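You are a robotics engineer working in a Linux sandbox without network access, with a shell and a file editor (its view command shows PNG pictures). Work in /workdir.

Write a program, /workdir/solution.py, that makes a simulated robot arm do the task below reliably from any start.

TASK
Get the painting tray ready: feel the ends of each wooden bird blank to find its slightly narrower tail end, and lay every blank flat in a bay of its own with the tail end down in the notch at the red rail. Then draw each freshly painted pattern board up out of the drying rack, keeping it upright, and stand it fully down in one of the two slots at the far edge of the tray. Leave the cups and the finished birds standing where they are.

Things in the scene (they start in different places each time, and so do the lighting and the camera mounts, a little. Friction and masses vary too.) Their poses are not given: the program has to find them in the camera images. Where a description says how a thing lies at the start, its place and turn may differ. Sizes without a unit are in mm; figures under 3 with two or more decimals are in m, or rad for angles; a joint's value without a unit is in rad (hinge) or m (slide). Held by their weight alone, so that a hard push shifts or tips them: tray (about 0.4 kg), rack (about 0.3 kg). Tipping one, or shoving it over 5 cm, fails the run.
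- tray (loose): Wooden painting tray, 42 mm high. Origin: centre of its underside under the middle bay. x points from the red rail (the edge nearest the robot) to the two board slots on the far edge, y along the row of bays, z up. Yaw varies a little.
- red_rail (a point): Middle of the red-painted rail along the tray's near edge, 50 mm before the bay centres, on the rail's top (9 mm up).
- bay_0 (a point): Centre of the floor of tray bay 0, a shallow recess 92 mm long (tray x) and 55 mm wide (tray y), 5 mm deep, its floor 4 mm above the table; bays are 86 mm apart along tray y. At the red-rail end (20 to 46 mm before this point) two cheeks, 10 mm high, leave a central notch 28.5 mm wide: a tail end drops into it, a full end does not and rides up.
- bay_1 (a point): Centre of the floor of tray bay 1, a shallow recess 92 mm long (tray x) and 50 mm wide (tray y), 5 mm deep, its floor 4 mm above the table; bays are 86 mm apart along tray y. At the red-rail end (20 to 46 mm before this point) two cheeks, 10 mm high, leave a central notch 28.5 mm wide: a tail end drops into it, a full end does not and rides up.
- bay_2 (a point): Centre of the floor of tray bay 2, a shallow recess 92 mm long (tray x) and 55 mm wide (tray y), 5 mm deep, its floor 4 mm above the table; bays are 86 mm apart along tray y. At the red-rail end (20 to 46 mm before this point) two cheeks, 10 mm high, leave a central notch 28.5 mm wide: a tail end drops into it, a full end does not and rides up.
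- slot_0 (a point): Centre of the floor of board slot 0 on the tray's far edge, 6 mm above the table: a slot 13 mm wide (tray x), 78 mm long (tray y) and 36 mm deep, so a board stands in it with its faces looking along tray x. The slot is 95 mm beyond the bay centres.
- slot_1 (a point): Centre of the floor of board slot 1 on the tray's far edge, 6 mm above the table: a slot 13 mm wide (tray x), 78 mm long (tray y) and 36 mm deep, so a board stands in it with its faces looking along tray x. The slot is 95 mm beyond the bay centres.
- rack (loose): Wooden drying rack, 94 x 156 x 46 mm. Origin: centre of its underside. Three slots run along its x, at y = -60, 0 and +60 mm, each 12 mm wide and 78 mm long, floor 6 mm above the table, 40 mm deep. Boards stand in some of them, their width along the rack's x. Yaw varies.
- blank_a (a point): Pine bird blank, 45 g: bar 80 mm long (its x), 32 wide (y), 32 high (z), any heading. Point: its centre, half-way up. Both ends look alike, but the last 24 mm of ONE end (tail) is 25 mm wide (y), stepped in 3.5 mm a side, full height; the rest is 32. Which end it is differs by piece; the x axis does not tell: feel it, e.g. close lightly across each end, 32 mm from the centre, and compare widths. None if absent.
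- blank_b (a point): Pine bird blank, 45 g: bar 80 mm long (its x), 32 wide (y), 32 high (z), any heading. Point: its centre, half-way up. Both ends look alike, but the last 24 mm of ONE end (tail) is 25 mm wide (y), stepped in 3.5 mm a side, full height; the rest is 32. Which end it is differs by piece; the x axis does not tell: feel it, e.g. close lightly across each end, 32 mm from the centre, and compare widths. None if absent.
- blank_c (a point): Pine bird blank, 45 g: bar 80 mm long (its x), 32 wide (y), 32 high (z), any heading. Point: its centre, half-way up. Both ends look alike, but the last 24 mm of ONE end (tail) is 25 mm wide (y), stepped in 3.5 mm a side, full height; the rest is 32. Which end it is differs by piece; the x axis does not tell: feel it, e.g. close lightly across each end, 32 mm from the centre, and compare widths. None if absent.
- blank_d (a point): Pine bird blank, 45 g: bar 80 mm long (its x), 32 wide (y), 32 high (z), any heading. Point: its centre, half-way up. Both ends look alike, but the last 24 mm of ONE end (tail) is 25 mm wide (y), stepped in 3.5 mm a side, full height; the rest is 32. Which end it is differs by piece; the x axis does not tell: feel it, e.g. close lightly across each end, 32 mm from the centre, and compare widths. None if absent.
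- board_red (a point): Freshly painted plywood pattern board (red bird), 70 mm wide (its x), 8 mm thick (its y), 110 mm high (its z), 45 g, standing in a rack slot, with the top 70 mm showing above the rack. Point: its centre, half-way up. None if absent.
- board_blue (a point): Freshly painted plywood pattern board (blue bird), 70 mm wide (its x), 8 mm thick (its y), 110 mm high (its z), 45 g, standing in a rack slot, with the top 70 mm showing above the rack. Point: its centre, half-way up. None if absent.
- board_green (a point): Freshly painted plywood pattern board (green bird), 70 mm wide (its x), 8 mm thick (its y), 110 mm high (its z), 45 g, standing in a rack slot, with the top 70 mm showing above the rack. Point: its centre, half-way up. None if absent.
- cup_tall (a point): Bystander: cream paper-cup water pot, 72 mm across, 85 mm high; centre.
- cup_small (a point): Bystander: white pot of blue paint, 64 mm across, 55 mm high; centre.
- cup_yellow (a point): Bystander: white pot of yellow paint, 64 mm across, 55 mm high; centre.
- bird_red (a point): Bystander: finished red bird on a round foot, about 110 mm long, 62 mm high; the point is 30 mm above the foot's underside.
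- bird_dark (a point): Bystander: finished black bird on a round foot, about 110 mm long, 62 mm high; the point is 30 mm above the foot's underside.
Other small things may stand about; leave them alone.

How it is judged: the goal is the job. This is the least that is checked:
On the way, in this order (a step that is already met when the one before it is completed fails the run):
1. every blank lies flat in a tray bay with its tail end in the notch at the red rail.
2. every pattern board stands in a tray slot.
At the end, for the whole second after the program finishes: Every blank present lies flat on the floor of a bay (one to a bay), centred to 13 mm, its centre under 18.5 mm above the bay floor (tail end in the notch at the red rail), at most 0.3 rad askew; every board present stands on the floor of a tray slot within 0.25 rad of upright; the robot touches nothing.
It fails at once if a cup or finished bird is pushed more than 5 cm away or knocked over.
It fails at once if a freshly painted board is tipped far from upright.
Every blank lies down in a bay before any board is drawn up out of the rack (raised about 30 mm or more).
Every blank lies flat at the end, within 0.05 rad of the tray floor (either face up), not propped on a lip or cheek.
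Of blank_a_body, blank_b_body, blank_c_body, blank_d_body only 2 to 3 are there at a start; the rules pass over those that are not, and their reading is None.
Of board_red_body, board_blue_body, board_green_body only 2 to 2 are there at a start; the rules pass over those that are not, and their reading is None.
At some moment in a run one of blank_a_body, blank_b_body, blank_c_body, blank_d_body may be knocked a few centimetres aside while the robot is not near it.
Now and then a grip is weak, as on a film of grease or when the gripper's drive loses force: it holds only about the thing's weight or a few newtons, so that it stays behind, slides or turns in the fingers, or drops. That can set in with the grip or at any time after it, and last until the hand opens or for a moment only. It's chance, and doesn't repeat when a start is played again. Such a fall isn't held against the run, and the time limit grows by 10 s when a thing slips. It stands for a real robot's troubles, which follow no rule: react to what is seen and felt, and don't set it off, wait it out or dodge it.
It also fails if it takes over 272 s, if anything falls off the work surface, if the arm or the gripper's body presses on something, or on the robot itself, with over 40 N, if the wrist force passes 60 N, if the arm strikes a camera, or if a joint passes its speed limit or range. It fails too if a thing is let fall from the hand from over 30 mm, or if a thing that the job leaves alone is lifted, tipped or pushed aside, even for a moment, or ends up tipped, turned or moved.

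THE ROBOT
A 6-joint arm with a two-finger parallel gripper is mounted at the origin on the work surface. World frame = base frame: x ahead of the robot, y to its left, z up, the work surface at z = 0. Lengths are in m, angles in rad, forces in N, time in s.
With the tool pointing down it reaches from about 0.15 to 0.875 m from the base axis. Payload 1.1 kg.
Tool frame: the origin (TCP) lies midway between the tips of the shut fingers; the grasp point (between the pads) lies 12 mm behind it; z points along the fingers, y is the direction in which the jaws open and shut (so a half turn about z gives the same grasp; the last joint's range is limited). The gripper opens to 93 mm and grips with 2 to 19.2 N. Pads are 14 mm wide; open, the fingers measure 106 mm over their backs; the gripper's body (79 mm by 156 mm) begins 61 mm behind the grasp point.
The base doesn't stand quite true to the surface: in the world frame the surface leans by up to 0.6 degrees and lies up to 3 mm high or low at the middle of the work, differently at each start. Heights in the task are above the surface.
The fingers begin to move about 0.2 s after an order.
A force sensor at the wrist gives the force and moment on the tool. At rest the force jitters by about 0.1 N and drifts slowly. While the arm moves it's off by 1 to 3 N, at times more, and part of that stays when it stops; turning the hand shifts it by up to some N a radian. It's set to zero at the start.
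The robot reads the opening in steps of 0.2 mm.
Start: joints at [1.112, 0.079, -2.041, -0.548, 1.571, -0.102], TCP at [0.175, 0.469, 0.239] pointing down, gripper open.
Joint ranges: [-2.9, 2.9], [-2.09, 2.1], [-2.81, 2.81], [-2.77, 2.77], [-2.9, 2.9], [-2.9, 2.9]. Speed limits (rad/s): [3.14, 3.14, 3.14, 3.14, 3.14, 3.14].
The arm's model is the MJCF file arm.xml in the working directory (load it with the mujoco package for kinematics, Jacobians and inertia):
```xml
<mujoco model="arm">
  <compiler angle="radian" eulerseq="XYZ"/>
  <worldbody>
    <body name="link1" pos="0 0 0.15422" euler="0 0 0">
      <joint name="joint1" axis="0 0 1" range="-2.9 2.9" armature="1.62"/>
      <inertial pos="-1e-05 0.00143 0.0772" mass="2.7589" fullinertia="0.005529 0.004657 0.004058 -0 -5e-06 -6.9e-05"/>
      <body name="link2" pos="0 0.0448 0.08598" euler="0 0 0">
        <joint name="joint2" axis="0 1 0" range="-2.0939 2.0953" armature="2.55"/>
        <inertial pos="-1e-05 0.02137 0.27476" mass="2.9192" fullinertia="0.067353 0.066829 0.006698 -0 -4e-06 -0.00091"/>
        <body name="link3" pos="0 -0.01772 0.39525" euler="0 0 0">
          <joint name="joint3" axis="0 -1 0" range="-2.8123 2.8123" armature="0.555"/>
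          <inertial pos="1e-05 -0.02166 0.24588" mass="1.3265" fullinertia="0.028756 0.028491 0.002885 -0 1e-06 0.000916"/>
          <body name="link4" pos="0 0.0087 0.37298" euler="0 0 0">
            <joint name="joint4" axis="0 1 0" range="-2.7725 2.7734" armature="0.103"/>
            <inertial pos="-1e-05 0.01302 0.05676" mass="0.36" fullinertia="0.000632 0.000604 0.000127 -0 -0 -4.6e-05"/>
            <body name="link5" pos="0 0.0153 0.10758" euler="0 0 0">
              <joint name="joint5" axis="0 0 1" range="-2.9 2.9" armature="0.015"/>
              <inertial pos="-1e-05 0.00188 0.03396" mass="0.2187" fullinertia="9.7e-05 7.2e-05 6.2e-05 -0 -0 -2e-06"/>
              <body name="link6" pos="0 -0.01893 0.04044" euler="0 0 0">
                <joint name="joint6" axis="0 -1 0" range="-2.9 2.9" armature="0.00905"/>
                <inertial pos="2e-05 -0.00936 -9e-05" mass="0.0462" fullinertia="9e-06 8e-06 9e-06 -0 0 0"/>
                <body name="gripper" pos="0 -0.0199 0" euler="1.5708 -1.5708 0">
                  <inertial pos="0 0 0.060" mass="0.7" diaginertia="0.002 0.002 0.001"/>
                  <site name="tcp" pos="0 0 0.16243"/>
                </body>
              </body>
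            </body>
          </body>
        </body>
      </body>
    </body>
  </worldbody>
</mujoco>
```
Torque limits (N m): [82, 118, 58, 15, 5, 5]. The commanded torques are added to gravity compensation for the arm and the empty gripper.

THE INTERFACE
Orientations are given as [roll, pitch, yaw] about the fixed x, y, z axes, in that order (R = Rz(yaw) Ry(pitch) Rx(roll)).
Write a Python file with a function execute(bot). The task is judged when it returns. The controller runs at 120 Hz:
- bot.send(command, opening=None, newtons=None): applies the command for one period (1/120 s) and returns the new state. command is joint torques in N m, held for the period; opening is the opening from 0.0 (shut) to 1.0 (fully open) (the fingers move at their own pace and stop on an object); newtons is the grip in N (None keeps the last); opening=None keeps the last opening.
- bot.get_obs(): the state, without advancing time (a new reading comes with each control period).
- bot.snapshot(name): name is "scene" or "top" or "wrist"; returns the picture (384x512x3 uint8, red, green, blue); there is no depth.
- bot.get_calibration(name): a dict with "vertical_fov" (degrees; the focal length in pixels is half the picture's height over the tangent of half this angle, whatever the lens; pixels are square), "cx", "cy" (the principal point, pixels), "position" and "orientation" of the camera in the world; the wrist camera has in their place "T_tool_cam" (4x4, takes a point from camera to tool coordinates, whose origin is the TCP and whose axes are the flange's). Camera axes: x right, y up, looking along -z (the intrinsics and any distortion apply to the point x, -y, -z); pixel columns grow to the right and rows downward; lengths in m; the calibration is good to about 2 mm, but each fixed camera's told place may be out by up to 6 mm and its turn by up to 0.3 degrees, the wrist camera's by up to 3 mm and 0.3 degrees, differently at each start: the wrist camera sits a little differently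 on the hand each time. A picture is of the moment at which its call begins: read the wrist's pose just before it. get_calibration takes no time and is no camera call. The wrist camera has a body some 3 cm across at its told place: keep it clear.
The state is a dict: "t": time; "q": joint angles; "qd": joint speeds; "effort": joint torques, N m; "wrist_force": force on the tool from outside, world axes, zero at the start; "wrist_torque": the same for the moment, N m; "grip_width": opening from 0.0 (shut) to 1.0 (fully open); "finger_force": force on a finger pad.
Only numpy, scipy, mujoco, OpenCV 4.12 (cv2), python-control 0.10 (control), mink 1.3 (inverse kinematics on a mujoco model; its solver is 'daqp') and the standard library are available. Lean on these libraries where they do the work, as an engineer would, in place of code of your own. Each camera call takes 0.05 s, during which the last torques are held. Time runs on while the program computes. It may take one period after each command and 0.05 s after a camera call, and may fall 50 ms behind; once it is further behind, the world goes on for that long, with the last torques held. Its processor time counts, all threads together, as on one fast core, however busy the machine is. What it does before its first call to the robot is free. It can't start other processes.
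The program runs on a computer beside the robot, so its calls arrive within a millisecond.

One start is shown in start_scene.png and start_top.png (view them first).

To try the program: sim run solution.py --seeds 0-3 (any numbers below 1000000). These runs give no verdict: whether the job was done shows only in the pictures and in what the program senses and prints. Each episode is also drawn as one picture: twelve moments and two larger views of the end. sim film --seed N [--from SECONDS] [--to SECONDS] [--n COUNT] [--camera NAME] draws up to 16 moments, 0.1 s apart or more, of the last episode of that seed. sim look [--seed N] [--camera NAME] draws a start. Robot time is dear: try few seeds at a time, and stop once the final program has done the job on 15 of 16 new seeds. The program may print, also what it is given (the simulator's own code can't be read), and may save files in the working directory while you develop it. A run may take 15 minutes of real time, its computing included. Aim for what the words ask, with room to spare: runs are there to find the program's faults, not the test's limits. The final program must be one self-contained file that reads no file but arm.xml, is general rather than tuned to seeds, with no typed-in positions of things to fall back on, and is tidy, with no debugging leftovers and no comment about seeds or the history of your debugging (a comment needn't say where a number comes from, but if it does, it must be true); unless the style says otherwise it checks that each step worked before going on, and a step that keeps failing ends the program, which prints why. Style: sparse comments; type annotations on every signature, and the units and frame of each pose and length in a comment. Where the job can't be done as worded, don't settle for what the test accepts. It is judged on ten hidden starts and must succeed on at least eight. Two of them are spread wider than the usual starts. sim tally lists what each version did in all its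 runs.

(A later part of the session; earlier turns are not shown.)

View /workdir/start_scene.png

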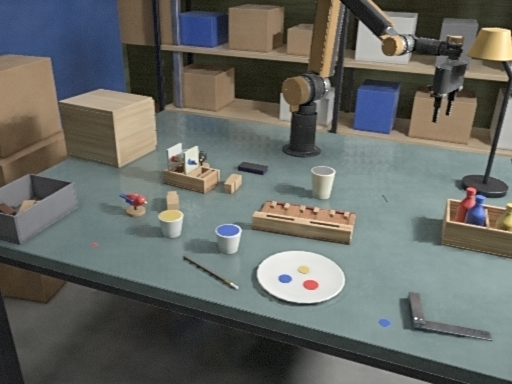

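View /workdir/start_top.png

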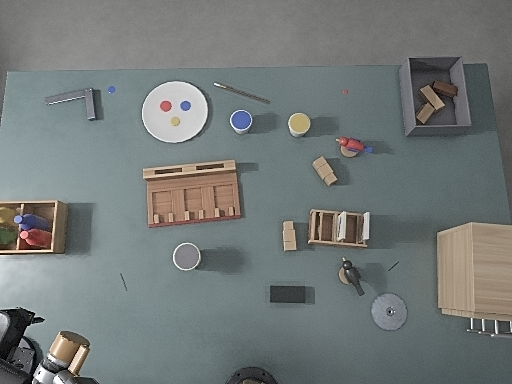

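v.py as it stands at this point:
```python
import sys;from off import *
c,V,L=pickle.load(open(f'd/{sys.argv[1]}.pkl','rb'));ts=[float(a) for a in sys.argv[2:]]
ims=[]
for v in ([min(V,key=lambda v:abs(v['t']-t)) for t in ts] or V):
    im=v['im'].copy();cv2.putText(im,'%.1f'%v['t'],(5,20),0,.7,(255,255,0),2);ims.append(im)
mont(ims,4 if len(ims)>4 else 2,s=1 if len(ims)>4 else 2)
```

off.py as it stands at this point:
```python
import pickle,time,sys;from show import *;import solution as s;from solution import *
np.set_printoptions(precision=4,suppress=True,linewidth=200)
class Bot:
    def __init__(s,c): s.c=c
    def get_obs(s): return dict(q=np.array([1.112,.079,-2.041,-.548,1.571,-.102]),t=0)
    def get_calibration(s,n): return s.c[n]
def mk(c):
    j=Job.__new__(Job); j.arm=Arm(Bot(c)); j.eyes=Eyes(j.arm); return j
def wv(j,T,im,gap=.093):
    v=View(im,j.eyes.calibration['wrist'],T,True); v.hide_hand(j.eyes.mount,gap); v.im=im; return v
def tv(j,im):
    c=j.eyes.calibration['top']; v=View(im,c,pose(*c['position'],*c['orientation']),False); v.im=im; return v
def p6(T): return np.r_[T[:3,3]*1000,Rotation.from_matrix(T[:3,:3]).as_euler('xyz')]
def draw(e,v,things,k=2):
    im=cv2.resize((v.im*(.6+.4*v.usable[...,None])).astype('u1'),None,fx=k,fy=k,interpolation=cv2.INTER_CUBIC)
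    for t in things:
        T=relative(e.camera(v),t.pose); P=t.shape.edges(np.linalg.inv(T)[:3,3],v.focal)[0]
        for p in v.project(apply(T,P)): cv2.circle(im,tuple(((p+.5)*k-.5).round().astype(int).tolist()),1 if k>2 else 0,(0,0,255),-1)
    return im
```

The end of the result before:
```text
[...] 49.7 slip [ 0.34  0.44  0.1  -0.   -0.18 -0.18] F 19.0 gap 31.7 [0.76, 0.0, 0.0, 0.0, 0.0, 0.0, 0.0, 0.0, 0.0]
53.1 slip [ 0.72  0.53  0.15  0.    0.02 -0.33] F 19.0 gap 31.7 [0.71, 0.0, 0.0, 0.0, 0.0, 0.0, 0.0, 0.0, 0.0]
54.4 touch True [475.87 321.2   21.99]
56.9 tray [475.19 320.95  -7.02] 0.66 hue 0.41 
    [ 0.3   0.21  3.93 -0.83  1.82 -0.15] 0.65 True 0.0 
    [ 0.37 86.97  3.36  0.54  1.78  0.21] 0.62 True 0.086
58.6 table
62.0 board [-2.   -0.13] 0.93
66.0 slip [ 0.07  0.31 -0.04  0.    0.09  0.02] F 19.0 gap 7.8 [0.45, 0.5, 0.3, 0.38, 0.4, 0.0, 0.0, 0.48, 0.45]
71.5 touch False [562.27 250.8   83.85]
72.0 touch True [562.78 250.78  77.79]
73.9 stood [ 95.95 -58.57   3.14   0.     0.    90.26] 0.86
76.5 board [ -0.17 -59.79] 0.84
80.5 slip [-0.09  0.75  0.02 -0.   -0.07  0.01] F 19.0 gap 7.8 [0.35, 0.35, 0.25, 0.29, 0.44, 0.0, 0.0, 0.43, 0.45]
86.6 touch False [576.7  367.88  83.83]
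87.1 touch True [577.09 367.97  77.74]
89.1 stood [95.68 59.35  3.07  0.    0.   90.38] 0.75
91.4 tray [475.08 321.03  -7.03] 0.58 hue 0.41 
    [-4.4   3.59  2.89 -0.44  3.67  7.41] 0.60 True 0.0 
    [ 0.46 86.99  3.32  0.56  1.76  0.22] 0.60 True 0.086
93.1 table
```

```bash
cd /workdir; python v.py 292297 40 51 56 77 92 108 134.2 147.3 154.4 141.4 125 143.4; cp m.png m3.png;  python v.py 278297 66 80.4 90.8 91.3
```

View /workdir/m3.png

View /workdir/m.png

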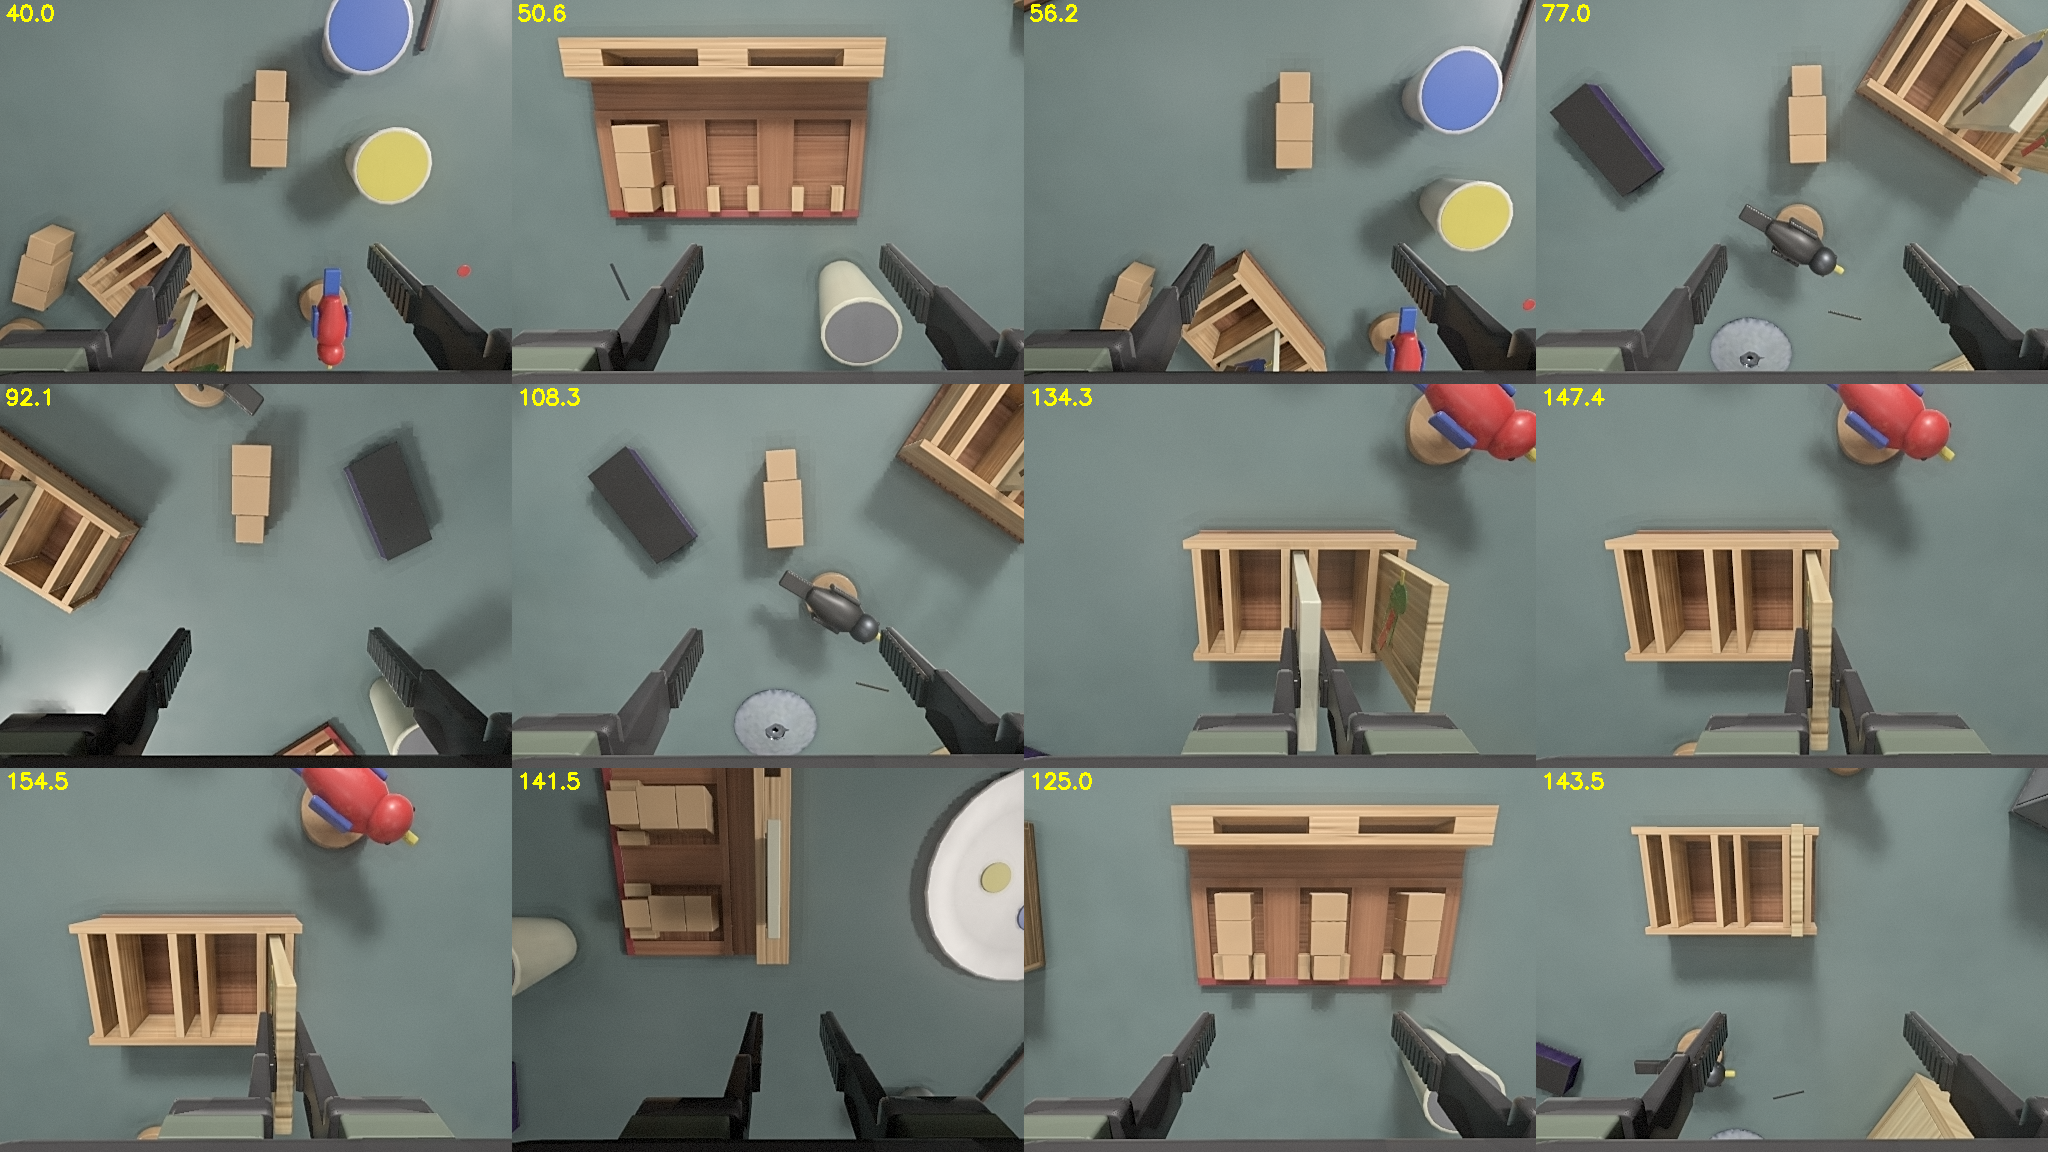

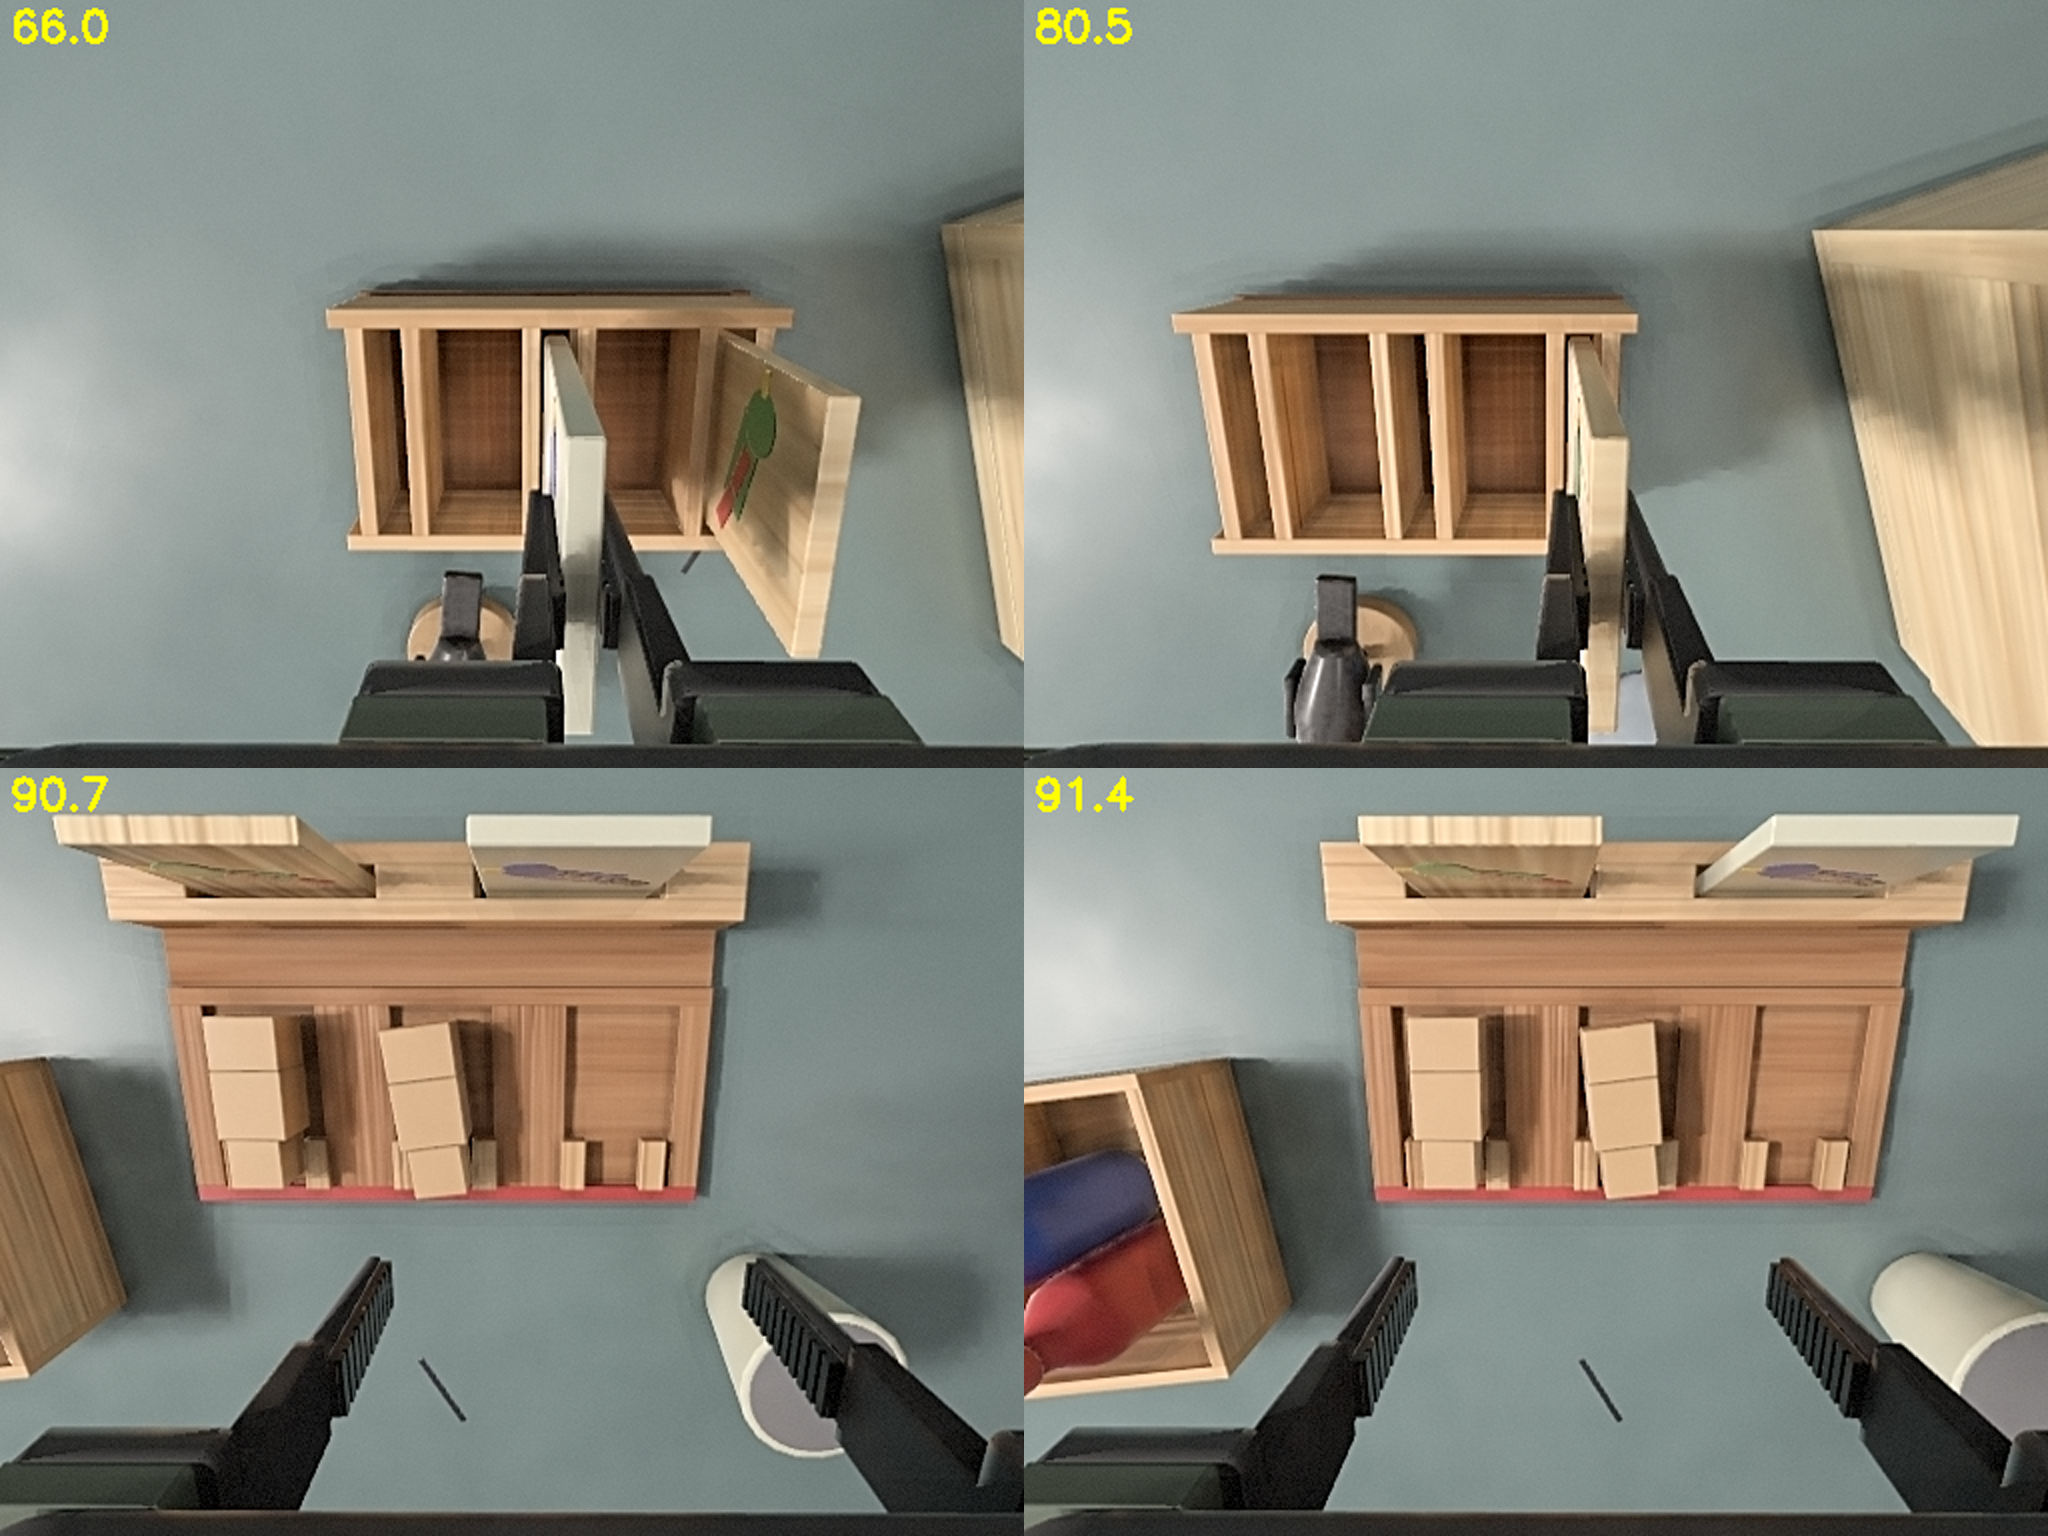

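```bash
cd /workdir; cat > t4.py <<'E'
from off import *
c,V,L=pickle.load(open('d/292297.pkl','rb'));j=mk(c)
for t,p in ((40,(.68158,-.09632,-103.42)),(77,(.42378,-.19182,-124.53)),(92,(.3663,-.17121,-121.85))):
    v=min(V,key=lambda v:abs(v['t']-t));j.eyes.mount=v['mount'];j.arm.table=v['table'];w=wv(j,v['T'],v['im'])
    T=pose(p[0],p[1],yaw=np.radians(p[2]));ys=np.arange(.018,.045,.002)
    for sd in (-1,1):
        print(t,j.eyes.read(w,w.hue,apply(T,lattice(np.linspace(-.04,.04,20),sd*ys,.032))).max(0).round(2))
E
python t4.py
```

```text
40 [0.16 0.1  0.09 0.08 0.08 0.07 0.06 0.05 0.05 0.04 0.03 0.03 0.02 0.02]
40 [0.18 0.13 0.11 0.1  0.09 0.08 0.07 0.07 0.06 0.06 0.05 0.05 0.04 0.04]
77 [0.14 0.09 0.08 0.08 0.07 0.06 0.05 0.04 0.04 0.03 0.03 0.03 0.03 0.03]
77 [0.16 0.11 0.1  0.09 0.09 0.08 0.08 0.08 0.08 0.08 0.07 0.14 0.25 0.3 ]
92 [0.17 0.12 0.1  0.1  0.09 0.08 0.07 0.06 0.05 0.05 0.04 0.03 0.03 0.03]
92 [0.08 0.05 0.04 0.04 0.03 0.03 0.03 0.03 0.03 0.03 0.02 0.02 0.02 0.02]
```

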